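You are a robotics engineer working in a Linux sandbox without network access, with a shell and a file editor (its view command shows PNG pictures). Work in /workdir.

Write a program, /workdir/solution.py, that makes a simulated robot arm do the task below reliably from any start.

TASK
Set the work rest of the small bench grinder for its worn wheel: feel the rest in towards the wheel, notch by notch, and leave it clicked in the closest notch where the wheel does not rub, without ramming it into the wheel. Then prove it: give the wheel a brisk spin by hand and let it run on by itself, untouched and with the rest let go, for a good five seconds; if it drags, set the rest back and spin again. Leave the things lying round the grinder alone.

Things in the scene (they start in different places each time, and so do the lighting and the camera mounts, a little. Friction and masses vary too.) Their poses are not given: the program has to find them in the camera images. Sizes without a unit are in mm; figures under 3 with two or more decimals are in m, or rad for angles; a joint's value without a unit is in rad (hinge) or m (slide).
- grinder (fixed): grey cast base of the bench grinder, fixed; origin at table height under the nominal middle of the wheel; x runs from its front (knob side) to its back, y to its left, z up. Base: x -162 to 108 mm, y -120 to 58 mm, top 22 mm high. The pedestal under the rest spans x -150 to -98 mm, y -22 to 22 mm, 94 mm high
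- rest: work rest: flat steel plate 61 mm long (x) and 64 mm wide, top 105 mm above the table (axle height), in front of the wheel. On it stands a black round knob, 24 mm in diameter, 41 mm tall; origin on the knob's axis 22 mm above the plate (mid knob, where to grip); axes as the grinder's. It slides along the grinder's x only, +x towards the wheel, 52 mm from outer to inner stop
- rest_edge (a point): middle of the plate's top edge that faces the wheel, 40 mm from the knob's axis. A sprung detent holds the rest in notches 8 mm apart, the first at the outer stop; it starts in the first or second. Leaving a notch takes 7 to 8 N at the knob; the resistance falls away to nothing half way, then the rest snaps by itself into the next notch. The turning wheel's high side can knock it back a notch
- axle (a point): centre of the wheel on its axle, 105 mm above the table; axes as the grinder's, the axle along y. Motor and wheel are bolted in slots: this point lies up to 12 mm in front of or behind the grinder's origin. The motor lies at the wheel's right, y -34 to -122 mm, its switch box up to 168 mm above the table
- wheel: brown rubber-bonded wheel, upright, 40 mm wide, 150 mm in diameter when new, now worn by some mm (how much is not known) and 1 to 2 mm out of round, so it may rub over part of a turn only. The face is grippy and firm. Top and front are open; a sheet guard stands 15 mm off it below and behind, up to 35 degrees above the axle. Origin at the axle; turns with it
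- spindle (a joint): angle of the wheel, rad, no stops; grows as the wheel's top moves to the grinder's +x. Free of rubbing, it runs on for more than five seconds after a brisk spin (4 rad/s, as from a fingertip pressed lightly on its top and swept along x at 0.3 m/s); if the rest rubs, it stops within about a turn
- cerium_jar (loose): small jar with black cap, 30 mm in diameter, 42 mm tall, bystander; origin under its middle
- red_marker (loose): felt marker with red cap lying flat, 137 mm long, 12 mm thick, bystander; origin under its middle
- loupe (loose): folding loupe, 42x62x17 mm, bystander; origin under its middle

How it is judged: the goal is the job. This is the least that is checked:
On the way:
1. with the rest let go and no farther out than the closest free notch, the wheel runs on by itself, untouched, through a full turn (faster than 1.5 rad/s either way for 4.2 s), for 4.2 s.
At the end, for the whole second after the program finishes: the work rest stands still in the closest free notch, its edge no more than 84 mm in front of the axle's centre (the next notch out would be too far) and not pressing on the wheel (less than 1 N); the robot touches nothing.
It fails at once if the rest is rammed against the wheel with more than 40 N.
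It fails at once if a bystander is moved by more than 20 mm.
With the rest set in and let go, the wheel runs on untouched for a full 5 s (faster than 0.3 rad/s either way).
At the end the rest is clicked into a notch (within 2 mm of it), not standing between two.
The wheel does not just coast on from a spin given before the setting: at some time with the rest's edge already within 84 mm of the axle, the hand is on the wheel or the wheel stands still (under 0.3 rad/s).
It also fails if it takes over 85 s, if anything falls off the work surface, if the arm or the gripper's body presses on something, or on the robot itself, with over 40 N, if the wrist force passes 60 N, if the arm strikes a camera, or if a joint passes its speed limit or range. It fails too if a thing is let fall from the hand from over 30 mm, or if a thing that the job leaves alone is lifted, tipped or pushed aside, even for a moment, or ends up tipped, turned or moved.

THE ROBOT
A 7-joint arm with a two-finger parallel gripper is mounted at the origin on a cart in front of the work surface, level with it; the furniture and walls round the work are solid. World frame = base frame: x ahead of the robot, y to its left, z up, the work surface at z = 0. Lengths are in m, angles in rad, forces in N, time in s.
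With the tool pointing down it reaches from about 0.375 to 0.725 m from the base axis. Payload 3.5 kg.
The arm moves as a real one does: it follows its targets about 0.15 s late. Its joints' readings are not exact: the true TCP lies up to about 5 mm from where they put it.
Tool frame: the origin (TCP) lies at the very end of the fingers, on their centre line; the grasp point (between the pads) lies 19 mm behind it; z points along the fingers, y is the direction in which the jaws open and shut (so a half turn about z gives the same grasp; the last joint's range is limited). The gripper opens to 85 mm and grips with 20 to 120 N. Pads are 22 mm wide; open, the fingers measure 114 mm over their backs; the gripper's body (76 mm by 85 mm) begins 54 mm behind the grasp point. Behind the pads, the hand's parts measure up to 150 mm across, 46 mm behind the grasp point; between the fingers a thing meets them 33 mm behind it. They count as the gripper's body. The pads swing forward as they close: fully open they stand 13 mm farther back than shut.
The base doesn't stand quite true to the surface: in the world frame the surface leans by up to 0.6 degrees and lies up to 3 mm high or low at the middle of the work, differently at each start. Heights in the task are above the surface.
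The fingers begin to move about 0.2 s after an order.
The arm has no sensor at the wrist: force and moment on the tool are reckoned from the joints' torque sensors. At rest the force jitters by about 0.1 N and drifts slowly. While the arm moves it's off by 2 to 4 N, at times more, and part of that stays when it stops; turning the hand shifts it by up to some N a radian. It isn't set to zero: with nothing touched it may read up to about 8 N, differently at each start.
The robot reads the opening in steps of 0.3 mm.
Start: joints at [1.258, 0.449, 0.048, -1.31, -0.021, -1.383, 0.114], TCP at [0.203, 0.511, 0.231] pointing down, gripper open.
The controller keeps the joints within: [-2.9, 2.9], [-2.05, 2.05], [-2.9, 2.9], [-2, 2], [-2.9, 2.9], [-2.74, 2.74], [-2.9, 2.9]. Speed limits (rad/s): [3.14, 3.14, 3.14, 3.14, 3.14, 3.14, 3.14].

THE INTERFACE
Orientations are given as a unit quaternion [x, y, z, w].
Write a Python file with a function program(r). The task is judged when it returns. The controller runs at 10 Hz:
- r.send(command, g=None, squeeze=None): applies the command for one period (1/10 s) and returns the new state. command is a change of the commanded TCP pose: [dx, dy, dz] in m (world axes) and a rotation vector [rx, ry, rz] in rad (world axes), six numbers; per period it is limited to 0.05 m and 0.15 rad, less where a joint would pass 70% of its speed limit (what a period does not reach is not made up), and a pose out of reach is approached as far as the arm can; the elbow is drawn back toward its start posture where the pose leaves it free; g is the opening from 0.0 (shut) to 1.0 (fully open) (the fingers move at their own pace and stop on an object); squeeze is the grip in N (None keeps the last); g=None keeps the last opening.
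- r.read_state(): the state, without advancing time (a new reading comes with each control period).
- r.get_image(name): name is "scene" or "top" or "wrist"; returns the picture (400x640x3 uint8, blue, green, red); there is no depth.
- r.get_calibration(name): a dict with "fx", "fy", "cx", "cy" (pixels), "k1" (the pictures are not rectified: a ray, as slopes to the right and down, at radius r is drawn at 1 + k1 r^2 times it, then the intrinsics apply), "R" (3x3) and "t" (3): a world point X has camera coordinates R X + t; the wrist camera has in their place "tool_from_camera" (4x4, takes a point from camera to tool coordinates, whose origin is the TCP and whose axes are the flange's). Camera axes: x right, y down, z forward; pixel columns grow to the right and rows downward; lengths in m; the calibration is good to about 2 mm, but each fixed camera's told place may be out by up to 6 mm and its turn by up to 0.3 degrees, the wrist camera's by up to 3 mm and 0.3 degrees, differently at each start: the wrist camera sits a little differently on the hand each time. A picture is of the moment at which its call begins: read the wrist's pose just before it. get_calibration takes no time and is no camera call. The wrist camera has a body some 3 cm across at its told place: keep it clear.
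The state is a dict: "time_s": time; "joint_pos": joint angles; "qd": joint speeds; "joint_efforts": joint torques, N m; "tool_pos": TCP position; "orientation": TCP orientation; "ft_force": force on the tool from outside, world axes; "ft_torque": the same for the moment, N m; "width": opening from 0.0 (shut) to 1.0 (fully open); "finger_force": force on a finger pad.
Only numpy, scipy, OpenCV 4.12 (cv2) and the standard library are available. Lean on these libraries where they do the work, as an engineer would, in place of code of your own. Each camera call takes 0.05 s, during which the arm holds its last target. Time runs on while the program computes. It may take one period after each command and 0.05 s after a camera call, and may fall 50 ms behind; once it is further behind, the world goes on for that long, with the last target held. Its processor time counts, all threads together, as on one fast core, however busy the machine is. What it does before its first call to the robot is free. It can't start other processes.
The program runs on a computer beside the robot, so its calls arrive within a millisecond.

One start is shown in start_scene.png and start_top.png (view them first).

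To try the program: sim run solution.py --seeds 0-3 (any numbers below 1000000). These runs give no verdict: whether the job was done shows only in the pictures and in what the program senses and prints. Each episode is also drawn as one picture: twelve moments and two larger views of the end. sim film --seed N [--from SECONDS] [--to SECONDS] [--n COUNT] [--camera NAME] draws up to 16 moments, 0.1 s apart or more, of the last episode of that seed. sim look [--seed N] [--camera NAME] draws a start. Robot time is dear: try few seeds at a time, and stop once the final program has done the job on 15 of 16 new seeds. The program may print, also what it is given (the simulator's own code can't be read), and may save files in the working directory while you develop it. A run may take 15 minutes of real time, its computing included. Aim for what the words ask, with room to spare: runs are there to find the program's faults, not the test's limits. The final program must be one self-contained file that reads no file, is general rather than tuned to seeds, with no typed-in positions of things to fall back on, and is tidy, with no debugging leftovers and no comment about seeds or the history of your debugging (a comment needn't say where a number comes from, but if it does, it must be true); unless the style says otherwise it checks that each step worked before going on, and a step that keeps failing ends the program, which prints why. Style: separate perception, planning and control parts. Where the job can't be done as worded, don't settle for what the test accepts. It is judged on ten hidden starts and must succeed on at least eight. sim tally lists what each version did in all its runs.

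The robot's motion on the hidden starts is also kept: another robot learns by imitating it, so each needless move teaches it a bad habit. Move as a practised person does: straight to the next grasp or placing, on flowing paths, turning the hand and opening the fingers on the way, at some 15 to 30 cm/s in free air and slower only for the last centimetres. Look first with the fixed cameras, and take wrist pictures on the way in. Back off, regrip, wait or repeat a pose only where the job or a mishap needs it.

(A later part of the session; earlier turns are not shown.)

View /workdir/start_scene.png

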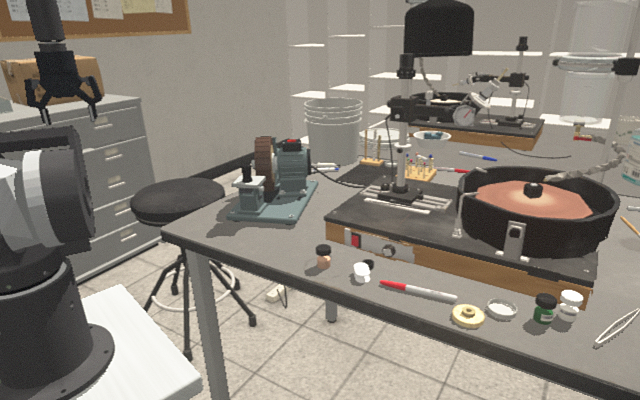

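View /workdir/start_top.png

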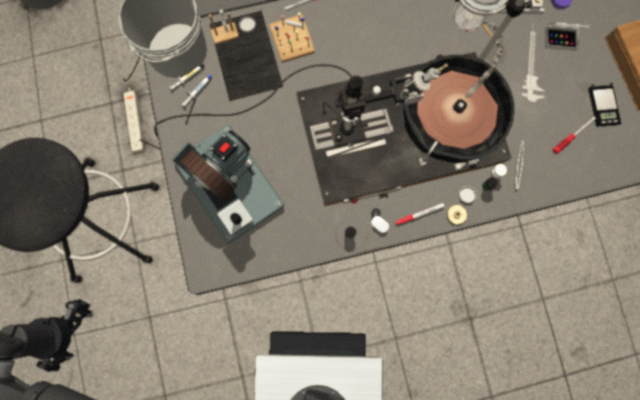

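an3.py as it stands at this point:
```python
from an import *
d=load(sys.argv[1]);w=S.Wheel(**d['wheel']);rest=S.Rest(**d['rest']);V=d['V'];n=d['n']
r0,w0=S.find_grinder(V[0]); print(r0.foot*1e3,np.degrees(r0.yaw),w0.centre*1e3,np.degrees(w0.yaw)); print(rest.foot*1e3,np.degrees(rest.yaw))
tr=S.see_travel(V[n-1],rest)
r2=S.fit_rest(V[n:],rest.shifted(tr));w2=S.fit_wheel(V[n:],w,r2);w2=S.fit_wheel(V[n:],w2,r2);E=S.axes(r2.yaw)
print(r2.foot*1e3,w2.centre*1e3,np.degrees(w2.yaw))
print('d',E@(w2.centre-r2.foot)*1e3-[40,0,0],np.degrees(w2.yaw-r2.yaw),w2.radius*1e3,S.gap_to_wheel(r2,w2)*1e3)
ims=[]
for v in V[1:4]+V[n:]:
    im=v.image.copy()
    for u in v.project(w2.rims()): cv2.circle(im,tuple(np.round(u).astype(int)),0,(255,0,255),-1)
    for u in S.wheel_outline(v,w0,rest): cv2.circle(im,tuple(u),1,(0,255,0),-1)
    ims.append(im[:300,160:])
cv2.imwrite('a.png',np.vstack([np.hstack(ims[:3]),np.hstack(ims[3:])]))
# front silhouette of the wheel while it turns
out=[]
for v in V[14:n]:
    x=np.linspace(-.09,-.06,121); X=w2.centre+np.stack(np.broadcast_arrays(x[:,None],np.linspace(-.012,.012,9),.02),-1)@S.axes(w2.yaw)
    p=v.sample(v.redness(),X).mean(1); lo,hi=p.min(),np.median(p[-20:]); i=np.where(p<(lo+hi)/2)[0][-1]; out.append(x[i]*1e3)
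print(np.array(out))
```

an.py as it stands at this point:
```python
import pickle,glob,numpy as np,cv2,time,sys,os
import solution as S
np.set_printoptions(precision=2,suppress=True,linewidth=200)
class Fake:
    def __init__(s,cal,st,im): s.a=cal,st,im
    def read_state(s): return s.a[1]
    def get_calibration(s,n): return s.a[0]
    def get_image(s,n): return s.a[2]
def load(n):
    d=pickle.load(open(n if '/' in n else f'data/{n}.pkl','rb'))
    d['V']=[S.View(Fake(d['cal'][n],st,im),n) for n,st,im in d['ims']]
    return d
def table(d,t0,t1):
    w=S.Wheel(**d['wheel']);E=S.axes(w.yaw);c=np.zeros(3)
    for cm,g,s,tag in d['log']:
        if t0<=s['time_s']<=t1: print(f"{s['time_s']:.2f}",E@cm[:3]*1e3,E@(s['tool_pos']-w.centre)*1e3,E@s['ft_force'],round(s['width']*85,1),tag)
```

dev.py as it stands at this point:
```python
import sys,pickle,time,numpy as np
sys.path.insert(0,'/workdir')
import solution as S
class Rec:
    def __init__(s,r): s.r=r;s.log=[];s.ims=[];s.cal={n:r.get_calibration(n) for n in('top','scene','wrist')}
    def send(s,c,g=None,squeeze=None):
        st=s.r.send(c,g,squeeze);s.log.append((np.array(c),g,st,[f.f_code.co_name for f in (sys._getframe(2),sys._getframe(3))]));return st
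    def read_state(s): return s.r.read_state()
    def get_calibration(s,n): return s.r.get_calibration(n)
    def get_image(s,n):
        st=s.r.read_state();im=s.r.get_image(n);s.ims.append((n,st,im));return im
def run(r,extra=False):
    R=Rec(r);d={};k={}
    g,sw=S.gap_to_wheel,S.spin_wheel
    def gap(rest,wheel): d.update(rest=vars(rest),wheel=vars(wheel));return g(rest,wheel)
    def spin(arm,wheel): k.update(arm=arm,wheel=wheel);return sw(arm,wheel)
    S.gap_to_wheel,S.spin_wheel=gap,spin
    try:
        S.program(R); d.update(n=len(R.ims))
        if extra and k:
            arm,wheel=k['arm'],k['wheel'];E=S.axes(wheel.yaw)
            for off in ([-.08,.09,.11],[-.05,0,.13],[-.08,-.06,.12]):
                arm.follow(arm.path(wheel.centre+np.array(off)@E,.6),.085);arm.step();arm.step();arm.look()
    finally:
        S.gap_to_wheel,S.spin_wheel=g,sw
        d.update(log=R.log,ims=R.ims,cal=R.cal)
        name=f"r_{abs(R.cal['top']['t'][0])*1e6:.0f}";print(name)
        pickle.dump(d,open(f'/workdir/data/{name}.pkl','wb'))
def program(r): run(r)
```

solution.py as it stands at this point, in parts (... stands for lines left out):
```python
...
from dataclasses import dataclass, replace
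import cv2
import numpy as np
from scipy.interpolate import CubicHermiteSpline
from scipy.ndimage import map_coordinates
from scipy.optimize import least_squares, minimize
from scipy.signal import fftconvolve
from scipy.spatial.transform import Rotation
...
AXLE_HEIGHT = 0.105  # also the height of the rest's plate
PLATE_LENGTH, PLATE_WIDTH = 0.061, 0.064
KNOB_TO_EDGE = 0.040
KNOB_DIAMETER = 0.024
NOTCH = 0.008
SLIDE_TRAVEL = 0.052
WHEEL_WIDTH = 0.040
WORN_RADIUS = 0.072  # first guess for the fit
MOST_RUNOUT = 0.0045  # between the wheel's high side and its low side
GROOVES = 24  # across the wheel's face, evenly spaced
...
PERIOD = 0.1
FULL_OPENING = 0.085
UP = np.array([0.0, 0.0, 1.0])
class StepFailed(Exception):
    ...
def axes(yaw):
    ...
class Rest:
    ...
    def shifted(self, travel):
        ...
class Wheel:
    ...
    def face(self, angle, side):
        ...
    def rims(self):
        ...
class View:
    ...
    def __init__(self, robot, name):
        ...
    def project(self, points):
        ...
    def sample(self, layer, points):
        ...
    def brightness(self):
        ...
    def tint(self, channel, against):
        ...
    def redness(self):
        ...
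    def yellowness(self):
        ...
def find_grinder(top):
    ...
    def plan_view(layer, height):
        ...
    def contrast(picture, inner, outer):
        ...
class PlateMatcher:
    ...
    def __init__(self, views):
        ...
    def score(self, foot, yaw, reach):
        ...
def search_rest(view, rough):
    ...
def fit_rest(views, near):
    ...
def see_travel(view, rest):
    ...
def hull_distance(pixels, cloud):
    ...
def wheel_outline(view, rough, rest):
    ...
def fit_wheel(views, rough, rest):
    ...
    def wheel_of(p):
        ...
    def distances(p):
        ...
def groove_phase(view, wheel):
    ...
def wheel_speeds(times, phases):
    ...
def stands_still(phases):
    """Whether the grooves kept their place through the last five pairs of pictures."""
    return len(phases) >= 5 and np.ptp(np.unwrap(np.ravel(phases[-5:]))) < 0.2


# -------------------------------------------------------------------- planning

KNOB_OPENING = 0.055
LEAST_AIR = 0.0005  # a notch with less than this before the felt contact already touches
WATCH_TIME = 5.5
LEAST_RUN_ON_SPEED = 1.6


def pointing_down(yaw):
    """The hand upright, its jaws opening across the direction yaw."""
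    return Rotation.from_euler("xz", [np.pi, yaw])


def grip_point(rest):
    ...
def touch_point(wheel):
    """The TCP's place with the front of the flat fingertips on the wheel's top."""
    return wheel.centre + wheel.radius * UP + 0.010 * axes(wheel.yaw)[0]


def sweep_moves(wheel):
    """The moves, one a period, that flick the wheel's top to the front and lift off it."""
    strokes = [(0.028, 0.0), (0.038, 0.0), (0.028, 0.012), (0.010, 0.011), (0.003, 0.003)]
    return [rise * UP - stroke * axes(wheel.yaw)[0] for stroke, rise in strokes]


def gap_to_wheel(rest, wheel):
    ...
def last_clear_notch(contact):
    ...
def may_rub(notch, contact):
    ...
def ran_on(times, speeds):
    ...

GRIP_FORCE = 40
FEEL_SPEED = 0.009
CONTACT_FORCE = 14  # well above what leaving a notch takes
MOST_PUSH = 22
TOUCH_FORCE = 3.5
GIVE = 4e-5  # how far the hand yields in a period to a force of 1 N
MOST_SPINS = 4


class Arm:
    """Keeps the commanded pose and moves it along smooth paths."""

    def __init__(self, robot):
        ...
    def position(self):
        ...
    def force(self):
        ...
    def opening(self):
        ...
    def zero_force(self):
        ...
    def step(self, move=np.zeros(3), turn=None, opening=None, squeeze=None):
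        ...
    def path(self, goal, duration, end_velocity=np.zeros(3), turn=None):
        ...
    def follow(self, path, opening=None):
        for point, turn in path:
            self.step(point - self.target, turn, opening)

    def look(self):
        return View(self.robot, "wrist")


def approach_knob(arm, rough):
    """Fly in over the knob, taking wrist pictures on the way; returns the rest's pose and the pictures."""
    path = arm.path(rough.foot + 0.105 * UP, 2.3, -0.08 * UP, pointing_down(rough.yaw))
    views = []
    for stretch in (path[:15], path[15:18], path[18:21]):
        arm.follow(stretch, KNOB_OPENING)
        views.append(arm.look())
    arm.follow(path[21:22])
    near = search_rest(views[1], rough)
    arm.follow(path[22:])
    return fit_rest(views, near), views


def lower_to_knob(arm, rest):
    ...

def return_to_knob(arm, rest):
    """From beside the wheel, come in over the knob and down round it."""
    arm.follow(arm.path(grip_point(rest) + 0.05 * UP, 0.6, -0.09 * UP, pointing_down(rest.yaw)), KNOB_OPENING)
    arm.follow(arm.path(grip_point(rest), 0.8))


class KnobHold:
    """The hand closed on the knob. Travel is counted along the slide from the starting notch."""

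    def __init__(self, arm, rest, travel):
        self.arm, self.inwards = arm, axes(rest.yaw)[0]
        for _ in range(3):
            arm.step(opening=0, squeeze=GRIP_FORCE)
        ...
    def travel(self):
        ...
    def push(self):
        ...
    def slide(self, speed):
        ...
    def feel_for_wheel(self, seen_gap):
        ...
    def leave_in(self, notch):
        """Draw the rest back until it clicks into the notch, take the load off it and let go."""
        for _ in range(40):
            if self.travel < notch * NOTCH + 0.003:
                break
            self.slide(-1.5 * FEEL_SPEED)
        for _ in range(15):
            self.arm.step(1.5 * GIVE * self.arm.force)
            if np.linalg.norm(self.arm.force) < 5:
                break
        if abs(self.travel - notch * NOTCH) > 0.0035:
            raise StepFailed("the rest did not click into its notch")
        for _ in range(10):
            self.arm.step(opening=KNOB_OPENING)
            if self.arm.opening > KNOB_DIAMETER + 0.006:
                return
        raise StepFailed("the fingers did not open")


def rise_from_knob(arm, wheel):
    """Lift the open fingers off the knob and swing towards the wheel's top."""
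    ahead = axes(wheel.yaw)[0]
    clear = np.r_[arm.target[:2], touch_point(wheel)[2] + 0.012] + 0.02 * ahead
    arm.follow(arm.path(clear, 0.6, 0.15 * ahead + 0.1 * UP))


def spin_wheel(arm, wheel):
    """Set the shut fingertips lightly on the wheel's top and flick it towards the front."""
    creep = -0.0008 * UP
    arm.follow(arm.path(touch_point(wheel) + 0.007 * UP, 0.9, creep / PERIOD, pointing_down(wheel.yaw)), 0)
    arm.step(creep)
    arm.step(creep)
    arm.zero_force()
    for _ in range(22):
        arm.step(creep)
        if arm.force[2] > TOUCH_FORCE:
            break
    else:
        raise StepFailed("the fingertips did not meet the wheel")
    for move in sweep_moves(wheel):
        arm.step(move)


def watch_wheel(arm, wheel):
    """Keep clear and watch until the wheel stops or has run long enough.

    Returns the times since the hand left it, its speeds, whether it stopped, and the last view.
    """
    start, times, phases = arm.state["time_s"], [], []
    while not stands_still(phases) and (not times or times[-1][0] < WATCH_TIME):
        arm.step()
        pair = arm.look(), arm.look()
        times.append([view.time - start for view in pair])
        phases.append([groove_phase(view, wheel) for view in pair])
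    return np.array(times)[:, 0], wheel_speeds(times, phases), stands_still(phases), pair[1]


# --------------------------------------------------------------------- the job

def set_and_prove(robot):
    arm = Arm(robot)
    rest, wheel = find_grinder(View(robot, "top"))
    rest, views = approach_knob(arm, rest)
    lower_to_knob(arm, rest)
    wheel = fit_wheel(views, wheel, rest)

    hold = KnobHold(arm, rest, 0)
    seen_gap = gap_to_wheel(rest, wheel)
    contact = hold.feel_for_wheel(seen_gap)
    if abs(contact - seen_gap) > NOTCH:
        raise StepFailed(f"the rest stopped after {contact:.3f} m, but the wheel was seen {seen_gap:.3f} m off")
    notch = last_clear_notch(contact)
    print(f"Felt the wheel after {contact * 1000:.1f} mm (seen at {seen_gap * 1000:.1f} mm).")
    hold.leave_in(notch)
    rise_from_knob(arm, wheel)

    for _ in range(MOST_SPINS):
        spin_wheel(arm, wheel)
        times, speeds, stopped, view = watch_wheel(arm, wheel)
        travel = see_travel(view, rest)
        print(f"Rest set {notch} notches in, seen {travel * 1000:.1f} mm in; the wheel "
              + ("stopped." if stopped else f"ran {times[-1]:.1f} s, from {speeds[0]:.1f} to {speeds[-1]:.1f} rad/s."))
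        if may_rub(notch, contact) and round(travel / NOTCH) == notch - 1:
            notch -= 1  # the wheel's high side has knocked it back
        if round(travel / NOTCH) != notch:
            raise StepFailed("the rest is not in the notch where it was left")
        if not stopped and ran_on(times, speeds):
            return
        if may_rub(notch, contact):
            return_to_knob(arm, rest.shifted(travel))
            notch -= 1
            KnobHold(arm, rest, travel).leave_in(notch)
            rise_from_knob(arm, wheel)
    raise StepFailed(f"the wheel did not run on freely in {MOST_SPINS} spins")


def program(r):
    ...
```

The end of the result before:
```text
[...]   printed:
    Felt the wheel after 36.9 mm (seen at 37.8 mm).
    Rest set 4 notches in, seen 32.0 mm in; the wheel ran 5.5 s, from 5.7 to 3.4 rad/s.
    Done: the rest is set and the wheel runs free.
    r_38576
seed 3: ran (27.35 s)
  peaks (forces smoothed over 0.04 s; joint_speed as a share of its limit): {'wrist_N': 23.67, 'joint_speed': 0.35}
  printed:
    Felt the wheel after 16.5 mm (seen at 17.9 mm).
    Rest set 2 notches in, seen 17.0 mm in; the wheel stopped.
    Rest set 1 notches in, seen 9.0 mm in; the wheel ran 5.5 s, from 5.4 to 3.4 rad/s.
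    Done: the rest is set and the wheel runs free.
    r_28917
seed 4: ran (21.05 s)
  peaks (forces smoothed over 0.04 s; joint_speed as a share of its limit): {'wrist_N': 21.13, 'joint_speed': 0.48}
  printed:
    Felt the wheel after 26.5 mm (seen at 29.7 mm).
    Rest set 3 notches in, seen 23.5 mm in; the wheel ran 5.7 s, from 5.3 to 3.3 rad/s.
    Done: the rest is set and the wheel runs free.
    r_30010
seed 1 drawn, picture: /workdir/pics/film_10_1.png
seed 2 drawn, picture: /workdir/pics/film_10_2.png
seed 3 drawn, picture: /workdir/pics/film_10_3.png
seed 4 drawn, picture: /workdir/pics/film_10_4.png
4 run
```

```bash
cd /workdir; rm data/r_26996.pkl; for n in r_38576 r_28917 r_30010; do python3 an3.py $n | grep -A3 '^d'; done; python3 -c "
from an import *
table(load('r_28917'),6,17)"
```

View /workdir/pics/film_10_3.png

```text
d [79.66 -0.44  0.  ] 14.003555966997169 72.47476076141086 4.499898319953941
[-69.25 -69.25 -70.25 -70.5  -71.75 -72.   -72.5  -72.5  -72.25 -72.   -71.   -70.75 -70.   -69.75 -69.   -69.   -69.5  -69.75 -70.5  -71.   -72.   -72.25 -72.5  -72.5  -72.25 -72.   -71.25 -71.
 -70.25 -69.75 -69.5  -69.25 -69.25 -69.25 -69.75 -69.75 -70.75 -71.   -71.5  -72.   -72.25 -72.5  -72.5  -72.25 -72.   -71.75]
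d [83.04 -0.64  0.  ] 14.153480985791715 73.0765938685637 7.295703164127976
[-72.25 -72.   -71.   -70.75 -69.75 -69.5  -69.25 -69.25 -69.75 -70.25 -71.25 -71.5  -72.25 -72.25 -72.   -71.75 -71.25 -71.   -70.25 -69.75 -69.   -69.25 -69.5  -69.5  -70.   -70.5  -71.25 -71.5
 -72.25 -72.25 -72.   -72.25 -71.25 -71.25 -70.25 -70.   -69.5  -69.25 -69.   -69.   -69.25 -69.5  -70.   -70.5  -71.   -71.5  -72.   -72.25 -72.25 -72.   -71.75 -72.   -71.5  -71.25 -70.25 -70.25]
d [79.21  0.03  0.  ] 13.990225274863615 71.96479693918192 4.542906033796777
[-71.25 -71.   -69.75 -69.5  -69.25 -69.25 -69.25 -69.25 -69.75 -70.25 -71.25 -71.5  -71.75 -72.   -72.   -71.75 -71.   -71.   -69.75 -69.75 -69.25 -69.   -69.   -69.   -69.75 -69.75 -70.5  -70.75
 -71.5  -71.75 -72.   -72.   -72.   -71.5  -71.25 -71.   -70.25 -70.25 -69.75 -69.5  -69.   -69.   -69.   -69.25 -69.75 -69.5  -70.25 -70.5 ]
6.00 [ 0.9  -0.1   0.35] [-114.87   28.09   13.76] [-4.7   3.9   8.39] 21.8 ['slide', 'feel_for_wheel']
6.10 [ 0.9  -0.09  0.35] [-114.72   28.06   13.78] [-6.    4.52  7.57] 21.8 ['slide', 'feel_for_wheel']
6.20 [ 0.91 -0.07  0.32] [-114.66   28.04   13.79] [-8.33  5.11  7.73] 21.8 ['slide', 'feel_for_wheel']
6.30 [ 0.91 -0.07  0.33] [-114.62   28.04   13.8 ] [-10.73   5.11   7.92] 21.8 ['slide', 'feel_for_wheel']
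6.40 [ 0.9  -0.09  0.33] [-114.58   28.04   13.81] [-13.04   6.14   7.36] 21.8 ['slide', 'feel_for_wheel']
6.50 [-0.79  0.38  0.47] [-114.59   28.04   13.81] [-14.31   6.33   6.63] 21.8 ['leave_in', 'set_and_prove']
6.60 [-0.86  0.39  0.42] [-114.59   28.05   13.8 ] [-14.06   6.36   8.66] 21.8 ['leave_in', 'set_and_prove']
6.70 [-0.85  0.4   0.54] [-114.59   28.03   13.86] [-14.34   6.22   4.18] 21.8 ['leave_in', 'set_and_prove']
6.80 [-0.87  0.39  0.27] [-114.72   28.06   13.97] [-7.16  3.18 -4.7 ] 21.8 ['leave_in', 'set_and_prove']
6.90 [-0.43  0.2  -0.26] [-114.79   28.09   13.99] [-4.12  2.07 -8.16] 21.8 ['leave_in', 'set_and_prove']
7.00 [-0.25  0.14 -0.47] [-114.83   28.1    13.99] [-3.08  1.35 -7.48] 21.8 ['leave_in', 'set_and_prove']
7.10 [-0.19  0.09 -0.42] [-114.81   28.1    14.03] [-3.23  0.77 -9.69] 21.8 ['leave_in', 'set_and_prove']
7.20 [-0.2   0.06 -0.56] [-114.88   28.12   14.05] [ -2.64   0.42 -11.54] 21.8 ['leave_in', 'set_and_prove']
7.30 [-0.16  0.04 -0.67] [-114.89   28.15   14.05] [ -3.33  -1.64 -12.63] 21.8 ['leave_in', 'set_and_prove']
7.40 [-0.21 -0.08 -0.73] [-114.84   28.18   14.02] [ -4.6   -2.81 -10.51] 21.8 ['leave_in', 'set_and_prove']
7.50 [-0.28 -0.15 -0.61] [-114.83   28.14   13.96] [-5.6  -2.35 -6.13] 21.8 ['leave_in', 'set_and_prove']
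7.60 [-0.34 -0.13 -0.34] [-114.82   28.12   13.91] [-6.04 -1.47 -1.7 ] 21.8 ['leave_in', 'set_and_prove']
7.70 [-0.37 -0.07 -0.08] [-114.8    28.11   13.9 ] [-5.62 -0.72  0.64] 21.8 ['leave_in', 'set_and_prove']
7.80 [-0.34 -0.03  0.06] [-114.84   28.1    13.88] [-4.84 -0.59  0.42] 21.8 ['leave_in', 'set_and_prove']
7.90 [-0.3  -0.02  0.05] [-114.83   28.12   13.89] [-3.9 -0.9  0.4] 21.8 ['leave_in', 'set_and_prove']
8.00 [0. 0. 0.] [-114.85   28.13   13.87] [-3.11 -1.18  2.79] 21.8 ['leave_in', 'set_and_prove']
8.10 [0. 0. 0.] [-114.88   28.15   13.82] [-2.89 -1.71  5.78] 21.8 ['leave_in', 'set_and_prove']
8.20 [0. 0. 0.] [-113.09   28.43   13.46] [-0.07 -1.77 -0.87] 35.1 ['leave_in', 'set_and_prove']
8.30 [-0.6 -0.   4. ] [-113.15   28.78   13.34] [ 0.41 -1.65 -0.59] 50.0 ['follow', 'rise_from_knob']
8.40 [-0.88 -0.   10.42] [-115.78   29.22   15.39] [-0.29 -2.63 -1.  ] 55.0 ['follow', 'rise_from_knob']
8.50 [ 0.23 -0.   14.46] [-117.65   29.16   23.23] [ 0.17 -0.49 -1.77] 55.0 ['follow', 'rise_from_knob']
8.60 [ 2.73  0.   16.13] [-116.91   28.95   36.23] [ 1.1  -1.03 -0.99] 55.0 ['follow', 'rise_from_knob']
8.70 [ 6.62 -0.   15.42] [-114.71   28.9    51.33] [ 0.61 -0.88  0.21] 55.0 ['follow', 'rise_from_knob']
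8.80 [11.9   0.   12.34] [-109.9    29.06   66.59] [-0.08 -0.94  0.34] 55.0 ['follow', 'rise_from_knob']
8.90 [13.   -1.02  9.65] [-100.45   29.08   81.33] [ 0.07 -0.16  0.21] 55.0 ['follow', 'spin_wheel']
9.00 [14.65 -2.73  4.92] [-88.15  28.49  92.36] [ 0.29 -1.44  0.05] 55.0 ['follow', 'spin_wheel']
9.10 [15.44 -3.95  1.11] [-73.95  27.27  99.18] [ 0.12 -1.51  0.69] 41.7 ['follow', 'spin_wheel']
9.20 [15.39 -4.68 -1.75] [-58.49  25.12 101.99] [-0.43 -0.01  0.67] 26.8 ['follow', 'spin_wheel']
9.30 [14.49 -4.92 -3.68] [-42.92  20.53 101.64] [0.83 0.33 0.56] 12.0 ['follow', 'spin_wheel']
9.40 [12.75 -4.68 -4.67] [-27.33  15.61  98.93] [ 0.69 -1.81  0.05] 0.3 ['follow', 'spin_wheel']
9.50 [10.15 -3.95 -4.72] [-14.21  10.96  94.81] [ 0.95 -1.96  1.37] 0.0 ['follow', 'spin_wheel']
9.60 [ 6.71 -2.73 -3.84] [-3.45  6.57 90.21] [ 0.7  -0.48  0.42] 0.0 ['follow', 'spin_wheel']
9.70 [ 2.43 -1.02 -2.02] [ 3.9   2.61 85.81] [ 0.31 -0.95  1.21] 0.0 ['follow', 'spin_wheel']
9.80 [ 0.   0.  -0.8] [ 7.16 -0.84 82.5 ] [ 0.68 -1.71  0.16] 0.0 ['spin_wheel', 'spin']
9.90 [ 0.   0.  -0.8] [ 8.45 -1.05 80.73] [ 0.35 -0.85  0.31] 0.0 ['spin_wheel', 'spin']
10.00 [ 0.   0.  -0.8] [ 8.55 -0.89 79.67] [ 0.5  -0.65  1.18] 0.0 ['spin_wheel', 'spin']
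10.10 [ 0.   0.  -0.8] [ 9.26 -1.02 79.07] [ 1.28 -0.46  0.27] 0.0 ['spin_wheel', 'spin']
10.20 [ 0.   0.  -0.8] [ 9.95 -1.19 78.61] [ 0.45 -0.96  0.64] 0.0 ['spin_wheel', 'spin']
10.30 [ 0.   0.  -0.8] [10.08 -1.23 77.93] [ 0.16 -0.65  4.75] -0.0 ['spin_wheel', 'spin']
10.40 [-28.   0.   0.] [ 9.5  -1.2  77.67] [ 7.02  0.18 20.9 ] 0.0 ['spin_wheel', 'spin']
10.50 [-38.   0.   0.] [-8.08 -1.38 78.15] [ 3.07 -1.34 22.86] 0.0 ['spin_wheel', 'spin']
10.60 [-28.   0.  12.] [-41.62   0.97  75.83] [ 0.   -0.83 -2.36] 0.0 ['spin_wheel', 'spin']
10.70 [-10.  -0.  11.] [-72.21  -0.29  83.14] [-0.97 -1.95 -0.33] 0.0 ['spin_wheel', 'spin']
10.80 [-3. -0.  3.] [-87.49  -0.34  92.97] [-0.28 -1.06  1.05] 0.0 ['spin_wheel', 'spin']
10.90 [0. 0. 0.] [-94.39  -0.22  98.39] [ 0.38 -0.64  0.89] 0.0 ['watch_wheel', 'set_and_prove']
11.10 [0. 0. 0.] [-97.32  -0.27 100.63] [ 1.07 -1.28 -0.47] 0.0 ['watch_wheel', 'set_and_prove']
11.30 [0. 0. 0.] [-96.49  -0.92 101.18] [ 0.28 -1.11 -1.43] 0.0 ['watch_wheel', 'set_and_prove']
11.50 [0. 0. 0.] [-97.2   -0.83 101.47] [ 0.46 -0.29 -1.55] 0.0 ['watch_wheel', 'set_and_prove']
11.70 [0. 0. 0.] [-97.55  -0.84 101.52] [ 0.29 -0.27 -1.35] 0.0 ['watch_wheel', 'set_and_prove']
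11.90 [-1.22  2.04 -1.52] [-98.11  -0.82 101.35] [ 1.07 -0.46 -1.57] 0.0 ['follow', 'return_to_knob']
12.00 [-3.04  5.1  -4.17] [-99.69   0.47 100.12] [ 0.78 -0.83 -0.49] 0.0 ['follow', 'return_to_knob']
12.10 [-3.95  6.63 -6.25] [-101.86    4.52   96.86] [ 1.1  -1.28 -0.07] 13.3 ['follow', 'return_to_knob']
12.20 [-3.95  6.63 -7.75] [-105.2    10.39   91.54] [ 0.9  -0.31  0.16] 28.2 ['follow', 'return_to_knob']
12.30 [-3.04  5.1  -8.67] [-108.85   16.8    84.56] [-0.27 -0.64 -0.35] 43.1 ['follow', 'return_to_knob']
12.40 [-1.22  2.04 -9.02] [-111.8    22.63   76.46] [-0.28 -1.45  1.17] 54.7 ['follow', 'return_to_knob']
12.50 [-0.93  1.56 -9.05] [-112.79   27.35   68.77] [ 0.85  0.51 -0.05] 55.0 ['follow', 'return_to_knob']
12.60 [-0.44  0.73 -8.9 ] [-114.     28.59   60.08] [ 0.67 -1.36  0.35] 55.0 ['follow', 'return_to_knob']
12.70 [-0.06  0.1  -8.43] [-114.87   29.27   50.65] [-0.86 -0.66  0.17] 55.0 ['follow', 'return_to_knob']
12.80 [ 0.21 -0.35 -7.63] [-115.26   29.36   41.66] [-0.15 -0.08  1.26] 55.0 ['follow', 'return_to_knob']
12.90 [ 0.36 -0.61 -6.5 ] [-115.23   29.17   33.5 ] [ 0.63 -0.44 -0.98] 55.0 ['follow', 'return_to_knob']
13.00 [ 0.4  -0.67 -5.05] [-114.96   28.79   26.49] [-0.17 -0.45 -0.53] 55.0 ['follow', 'return_to_knob']
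13.10 [ 0.32 -0.54 -3.27] [-114.63   28.21   20.89] [ 0.84 -0.55 -0.03] 55.0 ['follow', 'return_to_knob']
13.20 [ 0.13 -0.22 -1.16] [-114.47   27.39   17.01] [ 0.84 -1.23  0.12] 55.0 ['follow', 'return_to_knob']
13.30 [0. 0. 0.] [-114.55   26.44   15.04] [ 0.44 -0.48 -0.56] 55.0 ['__init__', 'set_and_prove']
13.40 [0. 0. 0.] [-114.82   25.42   14.46] [ 0.66 -1.86 -0.87] 55.0 ['__init__', 'set_and_prove']
13.50 [0. 0. 0.] [-114.59   25.81   14.33] [ 0.94 -0.94 -0.35] 41.7 ['__init__', 'set_and_prove']
13.60 [0. 0. 0.] [-114.64   25.77   14.29] [ 1.18 -1.24  0.95] 26.8 ['__init__', 'set_and_prove']
13.70 [0. 0. 0.] [-114.22   27.88   14.41] [ 3.79  5.63 18.7 ] 21.8 ['__init__', 'set_and_prove']
13.80 [-1.25  0.58  0.76] [-114.19   27.94   14.44] [ 0.82  1.6  16.76] 21.8 ['slide', 'leave_in']
13.90 [-1.29  0.4   0.68] [-114.16   27.99   14.5 ] [ 0.33 -0.53 10.74] 21.8 ['slide', 'leave_in']
14.00 [-1.31  0.31  0.44] [-114.28   27.99   14.6 ] [ 7.1  -2.91  2.48] 21.8 ['slide', 'leave_in']
14.10 [-1.32  0.28  0.11] [-115.6    28.32   14.62] [ 6.25 -1.83  0.12] 21.8 ['slide', 'leave_in']
14.20 [-1.31  0.31  0.02] [-117.71   28.8    14.58] [ 3.74 -1.14  0.64] 21.8 ['slide', 'leave_in']
14.30 [-1.31  0.32  0.04] [-120.59   29.48   14.58] [ 0.93 -0.77 -3.62] 21.8 ['slide', 'leave_in']
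14.40 [-0.    0.01 -0.2 ] [-121.79   29.78   14.63] [ 3.12 -2.99 -9.95] 21.8 ['leave_in', 'set_and_prove']
14.50 [ 0.13 -0.12 -0.58] [-121.81   29.77   14.68] [  4.73  -2.7  -12.77] 21.8 ['leave_in', 'set_and_prove']
14.60 [ 0.23 -0.11 -0.75] [-121.81   29.75   14.67] [  3.77  -2.05 -11.68] 21.8 ['leave_in', 'set_and_prove']
14.70 [ 0.17 -0.07 -0.68] [-121.75   29.74   14.64] [ 2.12 -0.86 -9.56] 21.8 ['leave_in', 'set_and_prove']
14.80 [ 0.07  0.   -0.55] [-121.69   29.73   14.61] [ 0.2  -0.31 -6.86] 21.8 ['leave_in', 'set_and_prove']
14.90 [-0.04  0.04 -0.39] [-121.7    29.72   14.59] [ 0.14 -0.2  -5.47] 21.8 ['leave_in', 'set_and_prove']
15.00 [-0.05  0.04 -0.31] [-121.71   29.73   14.56] [ 0.14 -0.13 -3.09] 21.8 ['leave_in', 'set_and_prove']
15.10 [0. 0. 0.] [-121.65   29.67   14.51] [-1.7   1.63  1.75] 21.8 ['leave_in', 'set_and_prove']
15.20 [0. 0. 0.] [-121.58   29.66   14.44] [-2.93  3.57  8.6 ] 21.8 ['leave_in', 'set_and_prove']
15.30 [0. 0. 0.] [-119.76   28.17   13.83] [ 2.85 -1.67 -0.78] 35.1 ['leave_in', 'set_and_prove']
15.40 [-0.6   0.    3.99] [-120.28   27.39   13.57] [ 0.46 -1.58  0.09] 49.7 ['follow', 'rise_from_knob']
15.50 [-0.88 -0.   10.38] [-123.18   27.31   14.29] [ 0.95 -1.67 -2.1 ] 55.0 ['follow', 'rise_from_knob']
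15.60 [ 0.23  0.   14.41] [-124.32   27.65   22.26] [0.51 0.34 0.39] 55.0 ['follow', 'rise_from_knob']
15.70 [ 2.73  0.   16.08] [-123.39   27.33   35.54] [ 1.04 -2.75 -1.49] 55.0 ['follow', 'rise_from_knob']
15.80 [ 6.62 -0.   15.38] [-121.65   26.55   50.75] [-0.39 -2.26  1.78] 55.0 ['follow', 'rise_from_knob']
15.90 [11.9   0.   12.32] [-116.93   26.89   66.  ] [-0.97 -0.71  0.8 ] 55.0 ['follow', 'rise_from_knob']
16.00 [13.2  -1.01  9.64] [-107.14   27.34   80.67] [ 0.87 -0.92 -0.9 ] 55.0 ['follow', 'spin_wheel']
16.10 [15.17 -2.71  4.91] [-94.45  27.21  91.68] [-0.39 -1.19  2.13] 55.0 ['follow', 'spin_wheel']
16.20 [16.2  -3.93  1.11] [-79.63  26.41  98.45] [ 0.61 -0.77  0.46] 41.7 ['follow', 'spin_wheel']
16.30 [16.29 -4.66 -1.75] [-63.88  23.22 101.29] [ 0.26 -1.22  0.49] 26.8 ['follow', 'spin_wheel']
16.40 [15.44 -4.9  -3.67] [-47.6   18.89 100.86] [ 0.24 -1.1   0.91] 12.0 ['follow', 'spin_wheel']
16.50 [13.65 -4.66 -4.66] [-30.92  13.92  98.16] [ 0.93 -0.07  0.61] 0.3 ['follow', 'spin_wheel']
16.60 [10.91 -3.93 -4.72] [-16.93   9.33  93.99] [ 0.31 -0.21 -0.66] 0.0 ['follow', 'spin_wheel']
16.70 [ 7.24 -2.71 -3.84] [-5.36  5.   89.38] [ 0.83 -2.21 -0.05] 0.0 ['follow', 'spin_wheel']
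16.80 [ 2.62 -1.01 -2.02] [ 2.65  1.18 85.19] [ 0.29 -1.   -0.99] 0.0 ['follow', 'spin_wheel']
16.90 [ 0.   0.  -0.8] [ 6.53 -1.68 82.15] [ 0.91 -0.62  0.95] 0.0 ['spin_wheel', 'spin']
17.00 [ 0.   0.  -0.8] [ 8.25 -1.4  80.54] [ 1.3  -0.31  0.54] 0.0 ['spin_wheel', 'spin']
```

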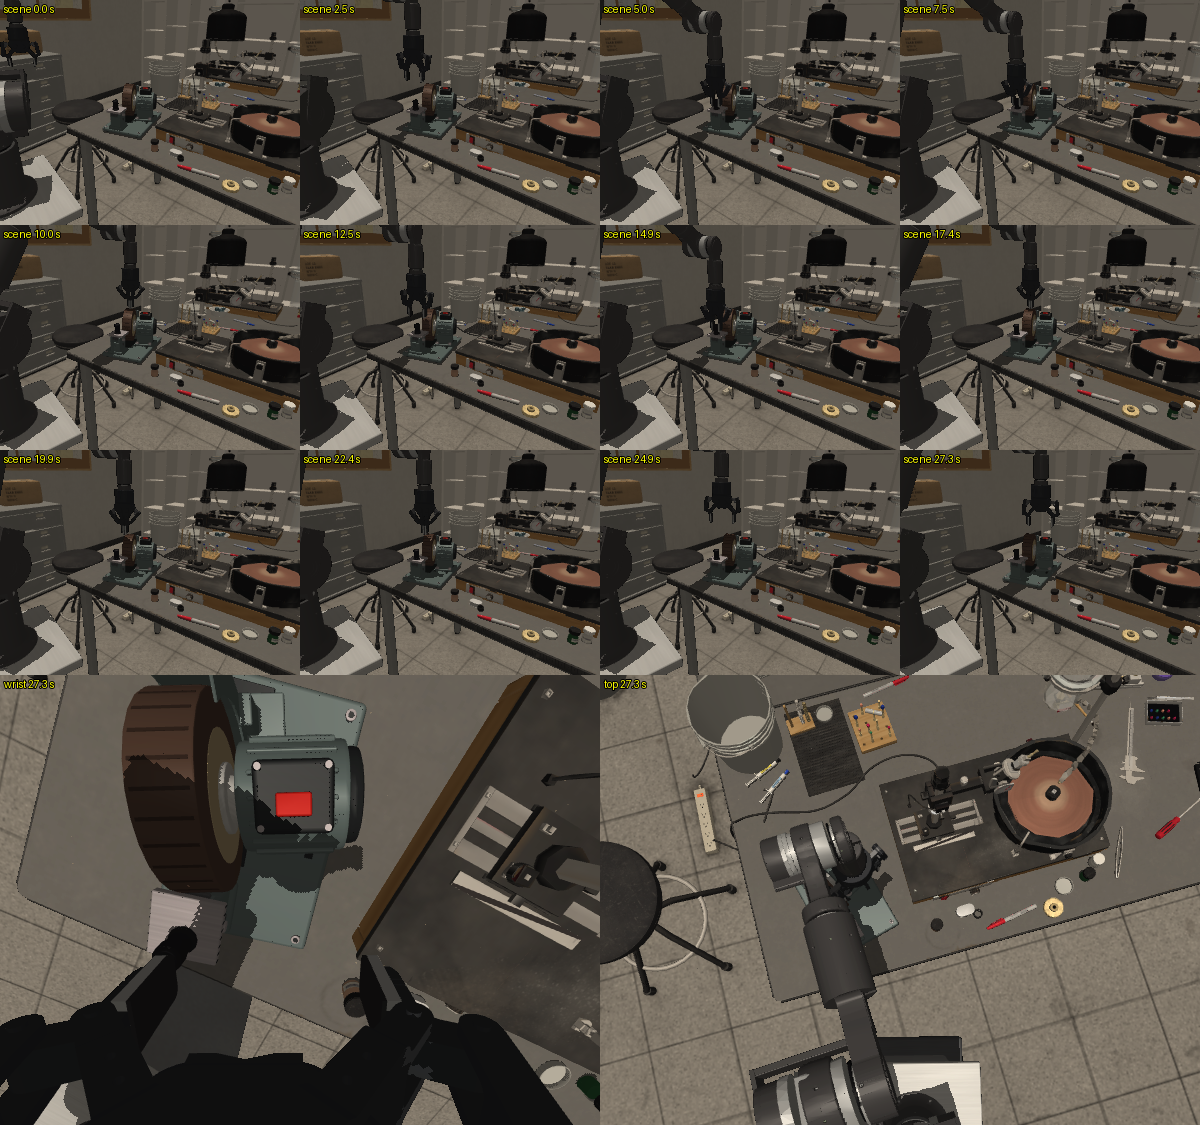

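```bash
cd /workdir; python3 - <<'E'
s=open('solution.py').read()
def rep(a,b):
    global s
    assert s.count(a)==1,a
    s=s.replace(a,b)
rep("[(0.028, 0.0), (0.038, 0.0),","[(0.026, 0.001), (0.036, 0.0),")
rep("LEAST_AIR = 0.0005 ","LEAST_AIR = 0.0004 ")
rep('''        for _ in range(15):
            self.arm.step(1.5 * GIVE * self.arm.force)
            if np.linalg.norm(self.arm.force) < 5:
                break
        if abs(self.travel - notch * NOTCH) > 0.0035:''','''        for _ in range(8):
            self.slide(-1.5 * GIVE * self.push / PERIOD)
            if abs(self.push) < 5:
                break
        if abs(self.travel - notch * NOTCH) > 0.003:''')
a=s.index("def approach_knob"); b=s.index("class KnobHold")
s=s[:a]+'''def fly_in(arm, rough):
    """Fly in over the knob, taking wrist pictures on the way; returns them and a closer pose of the rest."""
    path = arm.path(rough.foot + 0.105 * UP, 2.3, -0.08 * UP, pointing_down(rough.yaw))
    views = []
    for stretch in (path[:15], path[15:18], path[18:21]):
        arm.follow(stretch, KNOB_OPENING)
        views.append(arm.look())
    arm.follow(path[21:22])
    near = search_rest(views[1], rough)
    arm.follow(path[22:])
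    return views, near


def look_again(arm, rough):
    """After a mishap, let go, rise and take fresh wrist pictures; returns the same as fly_in."""
    arm.follow(arm.path(arm.target, 0.4), KNOB_OPENING)
    arm.follow(arm.path(np.r_[arm.target[:2], rough.foot[2] + 0.13], 0.7))
    views = []
    for offset in ([0.04, 0.03, 0.14], [0, 0, 0.11]):
        arm.follow(arm.path(rough.foot + np.array(offset) @ axes(rough.yaw), 0.6))
        arm.step()
        views.append(arm.look())
    return views, search_rest(views[1], rough)


def return_to_knob(arm, grip, yaw):
    """From beside the wheel, come in over the knob and down round it."""
    arm.follow(arm.path(grip + 0.05 * UP, 0.6, -0.09 * UP, pointing_down(yaw)), KNOB_OPENING)
    arm.follow(arm.path(grip, 0.8))


'''+s[b:]
a=s.index("def spin_wheel"); b=s.index("def watch_wheel")
s=s[:a]+'''def spin_wheel(arm, wheel):
    """Set the shut fingertips on the wheel's top and flick it to the front; returns whether they bore on it."""
    creep = -0.0008 * UP
    arm.follow(arm.path(touch_point(wheel) + 0.008 * UP, 0.9, creep / PERIOD, pointing_down(wheel.yaw)), 0)
    arm.step(creep)
    arm.zero_force()
    for _ in range(24):
        arm.step(creep)
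        if arm.force[2] > TOUCH_FORCE:
            break
    else:
        raise StepFailed("the fingertips did not meet the wheel")
    pressed = 0
    for move in sweep_moves(wheel):
        arm.step(move)
        pressed = max(pressed, arm.force[2])
    return pressed > TOUCH_FORCE + 2


'''+s[b:]
a=s.index("def set_and_prove")
s=s[:a]+'''def take_knob(arm):
    """Find the grinder and grip the rest's knob; returns the rest, the wheel and the hold."""
    rough_rest, rough_wheel = find_grinder(View(arm.robot, "top"))
    for get_views in (fly_in, look_again, look_again):
        try:
            views, near = get_views(arm, rough_rest)
            rest = fit_rest(views, near)
            arm.follow(arm.path(grip_point(rest), 1.0, turn=pointing_down(rest.yaw)))
            wheel = fit_wheel(views, rough_wheel, rest)
            return rest, wheel, KnobHold(arm, rest, 0)
        except StepFailed as reason:
            print(f"Mishap: {reason}.")
    raise StepFailed("the knob could not be taken in three tries")


def set_and_prove(arm):
    rest, wheel, hold = take_knob(arm)
    seen_gap = gap_to_wheel(rest, wheel)
    contact = hold.feel_for_wheel(seen_gap)
    print(f"Felt the wheel {contact * 1000:.1f} mm in; the pictures put it at {seen_gap * 1000:.1f} mm.")
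    notch = last_clear_notch(contact)
    hold.leave_in(notch)
    rise_from_knob(arm, wheel)
    if abs(contact - seen_gap) > NOTCH:
        raise StepFailed("the rest did not stop where the wheel was seen")

    for _ in range(MOST_SPINS):
        if not spin_wheel(arm, wheel):
            print("Mishap: the fingertips missed the wheel.")
            continue
        times, speeds, stopped, view = watch_wheel(arm, wheel)
        travel = see_travel(view, rest)
        print(f"Rest set {notch * NOTCH * 1000:.0f} mm in, seen at {travel * 1000:.1f} mm; the wheel "
              + ("stopped." if stopped else f"ran {times[-1]:.1f} s, from {speeds[0]:.1f} to {speeds[-1]:.1f} rad/s."))
        seen_notch = round(travel / NOTCH)
        if may_rub(notch, contact) and seen_notch == notch - 1:
            notch = seen_notch  # the wheel's high side has knocked it back
        elif seen_notch != notch:
            raise StepFailed("the rest is not in the notch where it was left")
        elif not stopped and ran_on(times, speeds):
            return
        elif stopped and times[-1] < DRAG_TIME and may_rub(notch, contact):
            travel = min(travel, notch * NOTCH)
            notch -= 1
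            return_to_knob(arm, hold.origin + travel * hold.inwards, rest.yaw)
            KnobHold(arm, rest, travel).leave_in(notch)
            rise_from_knob(arm, wheel)
    raise StepFailed(f"the wheel did not run on freely in {MOST_SPINS} spins")


def program(r):
    try:
        set_and_prove(Arm(r))
        print("Done: the rest is set and the wheel runs free.")
    except StepFailed as reason:
        print(f"Stopped: {reason}.")
'''
rep("WATCH_TIME = 5.5\n","WATCH_TIME = 5.5\nDRAG_TIME = 4.0  # a wheel seen still this soon after a spin was stopped by the rest\n")
rep("MOST_SPINS = 4","MOST_SPINS = 5")
open('solution.py','w').write(s)
s=open('dev.py').read()
s=s.replace("d.update(log=R.log,ims=R.ims,","print('press',[round(l[2]['ft_force'][2]) for l in R.log if l[3][0]=='spin_wheel' and np.linalg.norm(l[0][:3])>.02]);d.update(log=R.log,ims=R.ims[:16]+R.ims[16:][-3:],")
open('dev.py','w').write(s)
E
rm data/r_*; sim run dev.py --seeds 5-10
```

```text
seed 5: ran (18.1 s)
  peaks (forces smoothed over 0.04 s; joint_speed as a share of its limit): {'wrist_N': 25.23, 'joint_speed': 0.44}
  printed:
    Felt the wheel 23.2 mm in; the pictures put it at 25.1 mm.
    Rest set 16 mm in, seen at 15.0 mm; the wheel ran 5.5 s, from 5.7 to 3.5 rad/s.
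    Done: the rest is set and the wheel runs free.
    press [25, 24, -4]
    r_29374
seed 6: ran (19.76 s, 0.16 s of it while the program computed)
  peaks (forces smoothed over 0.04 s; joint_speed as a share of its limit): {'wrist_N': 21.09, 'joint_speed': 0.41}
  printed:
    Felt the wheel 35.5 mm in; the pictures put it at 37.5 mm.
    Rest set 32 mm in, seen at 31.5 mm; the wheel ran 5.5 s, from 4.8 to 2.8 rad/s.
    Done: the rest is set and the wheel runs free.
    press [24, 17, -2]
    r_223
seed 7: ran (17.97 s, 0.07 s of it while the program computed)
  peaks (forces smoothed over 0.04 s; joint_speed as a share of its limit): {'wrist_N': 25.69, 'joint_speed': 0.44}
  printed:
    Felt the wheel 20.9 mm in; the pictures put it at 22.3 mm.
    Rest set 16 mm in, seen at 15.0 mm; the wheel ran 5.5 s, from 5.3 to 3.1 rad/s.
    Done: the rest is set and the wheel runs free.
    press [25, 25, -2]
    r_5605
seed 8: ran (20.25 s, 0.05 s of it while the program computed)
  peaks (forces smoothed over 0.04 s; joint_speed as a share of its limit): {'wrist_N': 20.93, 'joint_speed': 0.41}
  printed:
    Felt the wheel 42.0 mm in; the pictures put it at 43.1 mm.
    Rest set 40 mm in, seen at 38.5 mm; the wheel ran 5.5 s, from 4.9 to 3.0 rad/s.
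    Done: the rest is set and the wheel runs free.
    press [22, 19, 0]
    r_67045
seed 9: ran (20.7 s)
  peaks (forces smoothed over 0.04 s; joint_speed as a share of its limit): {'wrist_N': 22.94, 'joint_speed': 0.4}
  printed:
    Felt the wheel 39.7 mm in; the pictures put it at 42.4 mm.
    Rest set 32 mm in, seen at 31.5 mm; the wheel ran 5.5 s, from 5.4 to 3.2 rad/s.
    Done: the rest is set and the wheel runs free.
    press [19, 21, -3]
    r_6391
seed 10: ran (26.26 s, 0.06 s of it while the program computed)
  peaks (forces smoothed over 0.04 s; joint_speed as a share of its limit): {'wrist_N': 21.58, 'joint_speed': 0.43}
  printed:
    Felt the wheel 24.7 mm in; the pictures put it at 26.0 mm.
    Rest set 24 mm in, seen at 23.0 mm; the wheel stopped.
    Rest set 16 mm in, seen at 15.5 mm; the wheel ran 5.5 s, from 4.9 to 2.9 rad/s.
    Done: the rest is set and the wheel runs free.
    press [25, 19, 2, 23, 18, 0]
    r_16274
seed 5 drawn, picture: /workdir/pics/film_16_5.png
seed 6 drawn, picture: /workdir/pics/film_16_6.png
seed 7 drawn, picture: /workdir/pics/film_16_7.png
seed 8 drawn, picture: /workdir/pics/film_16_8.png
seed 9 drawn, picture: /workdir/pics/film_16_9.png
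seed 10 drawn, picture: /workdir/pics/film_16_10.png
6 run
```

```bash
cd /workdir; python3 -c "
from an import *
for n in ('r_29374','r_223'):
  d=load(n);t=[l[2]['time_s'] for l in d['log'] if l[3][0]=='spin_wheel'];table(d,t[-10],t[-1]);print()"
sed -i 's/\[(0.026, 0.001), (0.036, 0.0),/[(0.026, 0.002), (0.036, 0.0),/; s/creep = -0.0008 \* UP/creep = -0.0006 * UP/; s/for _ in range(24):/for _ in range(32):/' solution.py
cat > dev_miss.py <<'E'
import sys; sys.path.insert(0,'/workdir')
import dev
S=dev.S; g=S.grip_point; c=[0]
def gp(rest):
    c[0]+=1
    return g(rest)+(0.04*S.UP if c[0]==1 else 0)
S.grip_point=gp
def program(r): dev.run(r)
E
sim run dev.py --seeds 6,8; sim run dev_miss.py --seeds 11
```

```text
10.30 [ 0.   0.  -0.8] [11.09 -1.01 80.26] [ 0.4  -3.7  -1.08] 0.0 ['spin_wheel', 'spin']
10.40 [ 0.   0.  -0.8] [11.8  -1.19 79.7 ] [ 0.3  -3.57 -0.4 ] 0.0 ['spin_wheel', 'spin']
10.50 [ 0.   0.  -0.8] [11.8  -1.11 78.55] [ 1.03 -1.76 -1.08] 0.0 ['spin_wheel', 'spin']
10.60 [ 0.   0.  -0.8] [11.63 -1.   77.27] [ 0.12 -2.7  -0.61] 0.0 ['spin_wheel', 'spin']
10.70 [ 0.   0.  -0.8] [11.97 -1.08 77.01] [ 0.93 -1.32  6.65] -0.0 ['spin_wheel', 'spin']
10.80 [-26.   0.   1.] [11.35 -1.09 76.75] [ 7.4   0.48 24.52] -0.0 ['spin_wheel', 'spin']
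10.90 [-36.   0.   0.] [-5.64 -1.   77.61] [ 1.67 -0.16 24.34] 0.0 ['spin_wheel', 'spin']
11.00 [-28.   0.  12.] [-36.52  -0.79  76.15] [-0.81 -3.   -3.74] 0.0 ['spin_wheel', 'spin']
11.10 [-10.  -0.  11.] [-67.    -1.15  82.77] [-1.24 -3.07 -0.62] 0.0 ['spin_wheel', 'spin']
11.20 [-3.  0.  3.] [-83.25  -1.7   92.76] [-0.58 -3.62  0.77] 0.0 ['spin_wheel', 'spin']

11.96 [ 0.   0.  -0.8] [10.73 -2.7  76.32] [0.94 1.32 0.17] 0.0 ['spin_wheel', 'spin']
12.06 [ 0.   0.  -0.8] [10.59 -2.69 75.36] [0.8  2.17 0.79] 0.0 ['spin_wheel', 'spin']
12.16 [ 0.   0.  -0.8] [10.45 -2.84 74.46] [ 0.35  1.74 -0.26] 0.0 ['spin_wheel', 'spin']
12.26 [ 0.   0.  -0.8] [10.35 -2.95 73.59] [0.18 1.17 0.34] 0.0 ['spin_wheel', 'spin']
12.36 [ 0.   0.  -0.8] [10.61 -3.02 73.33] [-0.06  1.53  7.39] 0.0 ['spin_wheel', 'spin']
12.46 [-26.   0.   1.] [ 9.8  -3.   73.07] [ 6.07  2.05 23.68] 0.0 ['spin_wheel', 'spin']
12.56 [-36.  -0.   0.] [-7.25 -2.88 73.16] [ 3.81  1.46 17.1 ] 0.0 ['spin_wheel', 'spin']
12.66 [-28.   0.  12.] [-37.95  -1.55  71.56] [ 1.04  2.07 -1.57] 0.0 ['spin_wheel', 'spin']
12.76 [-10.   0.  11.] [-67.68  -1.54  79.31] [0.88 0.09 1.28] 0.0 ['spin_wheel', 'spin']
12.86 [-3. -0.  3.] [-84.06  -2.9   89.32] [1.14 2.32 0.62] 0.0 ['spin_wheel', 'spin']

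seed 6: ran (20.0 s)
  peaks (forces smoothed over 0.04 s; joint_speed as a share of its limit): {'wrist_N': 19.66, 'joint_speed': 0.4}
  printed:
    Felt the wheel 35.5 mm in; the pictures put it at 37.5 mm.
    Rest set 32 mm in, seen at 31.5 mm; the wheel ran 5.5 s, from 4.4 to 2.5 rad/s.
    Done: the rest is set and the wheel runs free.
    press [19, 10, -1]
    r_223
seed 8: ran (20.6 s)
  peaks (forces smoothed over 0.04 s; joint_speed as a share of its limit): {'wrist_N': 19.44, 'joint_speed': 0.41}
  printed:
    Felt the wheel 42.0 mm in; the pictures put it at 43.0 mm.
    Rest set 40 mm in, seen at 39.0 mm; the wheel ran 5.5 s, from 4.7 to 2.8 rad/s.
    Done: the rest is set and the wheel runs free.
    press [21, 15, 1]
    r_67045
seed 6 drawn, picture: /workdir/pics/film_18_6.png
seed 8 drawn, picture: /workdir/pics/film_18_8.png
2 run
seed 11: ran (28.8 s)
  peaks (forces smoothed over 0.04 s; joint_speed as a share of its limit): {'wrist_N': 20.02, 'joint_speed': 0.36}
  printed:
    Mishap: the fingers did not close on the knob.
    Felt the wheel 17.7 mm in; the pictures put it at 17.3 mm.
    Rest set 16 mm in, seen at 16.5 mm; the wheel stopped.
    Rest set 8 mm in, seen at 9.0 mm; the wheel ran 5.5 s, from 4.5 to 2.6 rad/s.
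    Done: the rest is set and the wheel runs free.
    press [22, 10, -2, 20, 7, -2]
    r_15164
seed 11 drawn, picture: /workdir/pics/film_19_11.png
1 run
```

```bash
cd /workdir; cp solution.py v_a.py; sed -i 's/strokes = \[.*/strokes = [(0.010, 0.001), (0.028, 0.001), (0.040, 0.0), (0.028, 0.012), (0.011, 0.011), (0.003, 0.003)]/; s/wheel.radius \* UP + 0.010 \*/wheel.radius * UP + 0.020 */' solution.py; sed -i 's/\[:3\])>.02/[:3])>.008/' dev.py; sim run dev.py --seeds 5,6,8
```

```text
seed 5: ran (18.6 s)
  peaks (forces smoothed over 0.04 s; joint_speed as a share of its limit): {'wrist_N': 26.06, 'joint_speed': 0.49}
  printed:
    Felt the wheel 23.2 mm in; the pictures put it at 25.1 mm.
    Rest set 16 mm in, seen at 15.5 mm; the wheel ran 5.5 s, from 6.4 to 4.0 rad/s.
    Done: the rest is set and the wheel runs free.
    press [18, 24, 24, -3, 0]
    r_29374
seed 6: ran (20.4 s)
  peaks (forces smoothed over 0.04 s; joint_speed as a share of its limit): {'wrist_N': 22.23, 'joint_speed': 0.45}
  printed:
    Felt the wheel 35.5 mm in; the pictures put it at 37.5 mm.
    Rest set 32 mm in, seen at 31.5 mm; the wheel ran 5.5 s, from 5.3 to 3.2 rad/s.
    Done: the rest is set and the wheel runs free.
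    press [19, 23, 16, -2, -1]
    r_223
seed 8: ran (21.0 s)
  peaks (forces smoothed over 0.04 s; joint_speed as a share of its limit): {'wrist_N': 24.95, 'joint_speed': 0.46}
  printed:
    Felt the wheel 42.0 mm in; the pictures put it at 43.0 mm.
    Rest set 40 mm in, seen at 40.0 mm; the wheel ran 5.5 s, from 5.6 to 3.4 rad/s.
    Done: the rest is set and the wheel runs free.
    press [22, 27, 21, 0, 1]
    r_67045
seed 5 drawn, picture: /workdir/pics/film_22_5.png
seed 6 drawn, picture: /workdir/pics/film_22_6.png
seed 8 drawn, picture: /workdir/pics/film_22_8.png
3 run
```

```bash
cd /workdir; sed -i 's/strokes = \[.*/strokes = [(0.008, 0.0022), (0.027, 0.0012), (0.038, 0.0), (0.028, 0.011), (0.011, 0.011), (0.003, 0.003)]/' solution.py; sim run dev.py --seeds 5,6,11
```

```text
seed 5: ran (18.6 s)
  peaks (forces smoothed over 0.04 s; joint_speed as a share of its limit): {'wrist_N': 21.89, 'joint_speed': 0.47}
  printed:
    Felt the wheel 23.2 mm in; the pictures put it at 25.1 mm.
    Rest set 16 mm in, seen at 15.0 mm; the wheel ran 5.5 s, from 6.0 to 3.6 rad/s.
    Done: the rest is set and the wheel runs free.
    press [17, 20, 18, -3, -1]
    r_29374
seed 6: ran (20.4 s)
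  peaks (forces smoothed over 0.04 s; joint_speed as a share of its limit): {'wrist_N': 19.66, 'joint_speed': 0.43}
  printed:
    Felt the wheel 35.5 mm in; the pictures put it at 37.5 mm.
    Rest set 32 mm in, seen at 31.5 mm; the wheel ran 5.5 s, from 4.8 to 2.8 rad/s.
    Done: the rest is set and the wheel runs free.
    press [18, 19, 12, -2, -1]
    r_223
seed 11: ran (26.1 s)
  peaks (forces smoothed over 0.04 s; joint_speed as a share of its limit): {'wrist_N': 18.73, 'joint_speed': 0.39}
  printed:
    Felt the wheel 17.7 mm in; the pictures put it at 18.6 mm.
    Rest set 16 mm in, seen at 16.5 mm; the wheel stopped.
    Rest set 8 mm in, seen at 9.5 mm; the wheel ran 5.5 s, from 4.5 to 2.7 rad/s.
    Done: the rest is set and the wheel runs free.
    press [16, 15, 5, -2, -2, 17, 17, 7, -3, -1]
    r_15164
seed 5 drawn, picture: /workdir/pics/film_25_5.png
seed 6 drawn, picture: /workdir/pics/film_25_6.png
seed 11 drawn, picture: /workdir/pics/film_25_11.png
3 run
```

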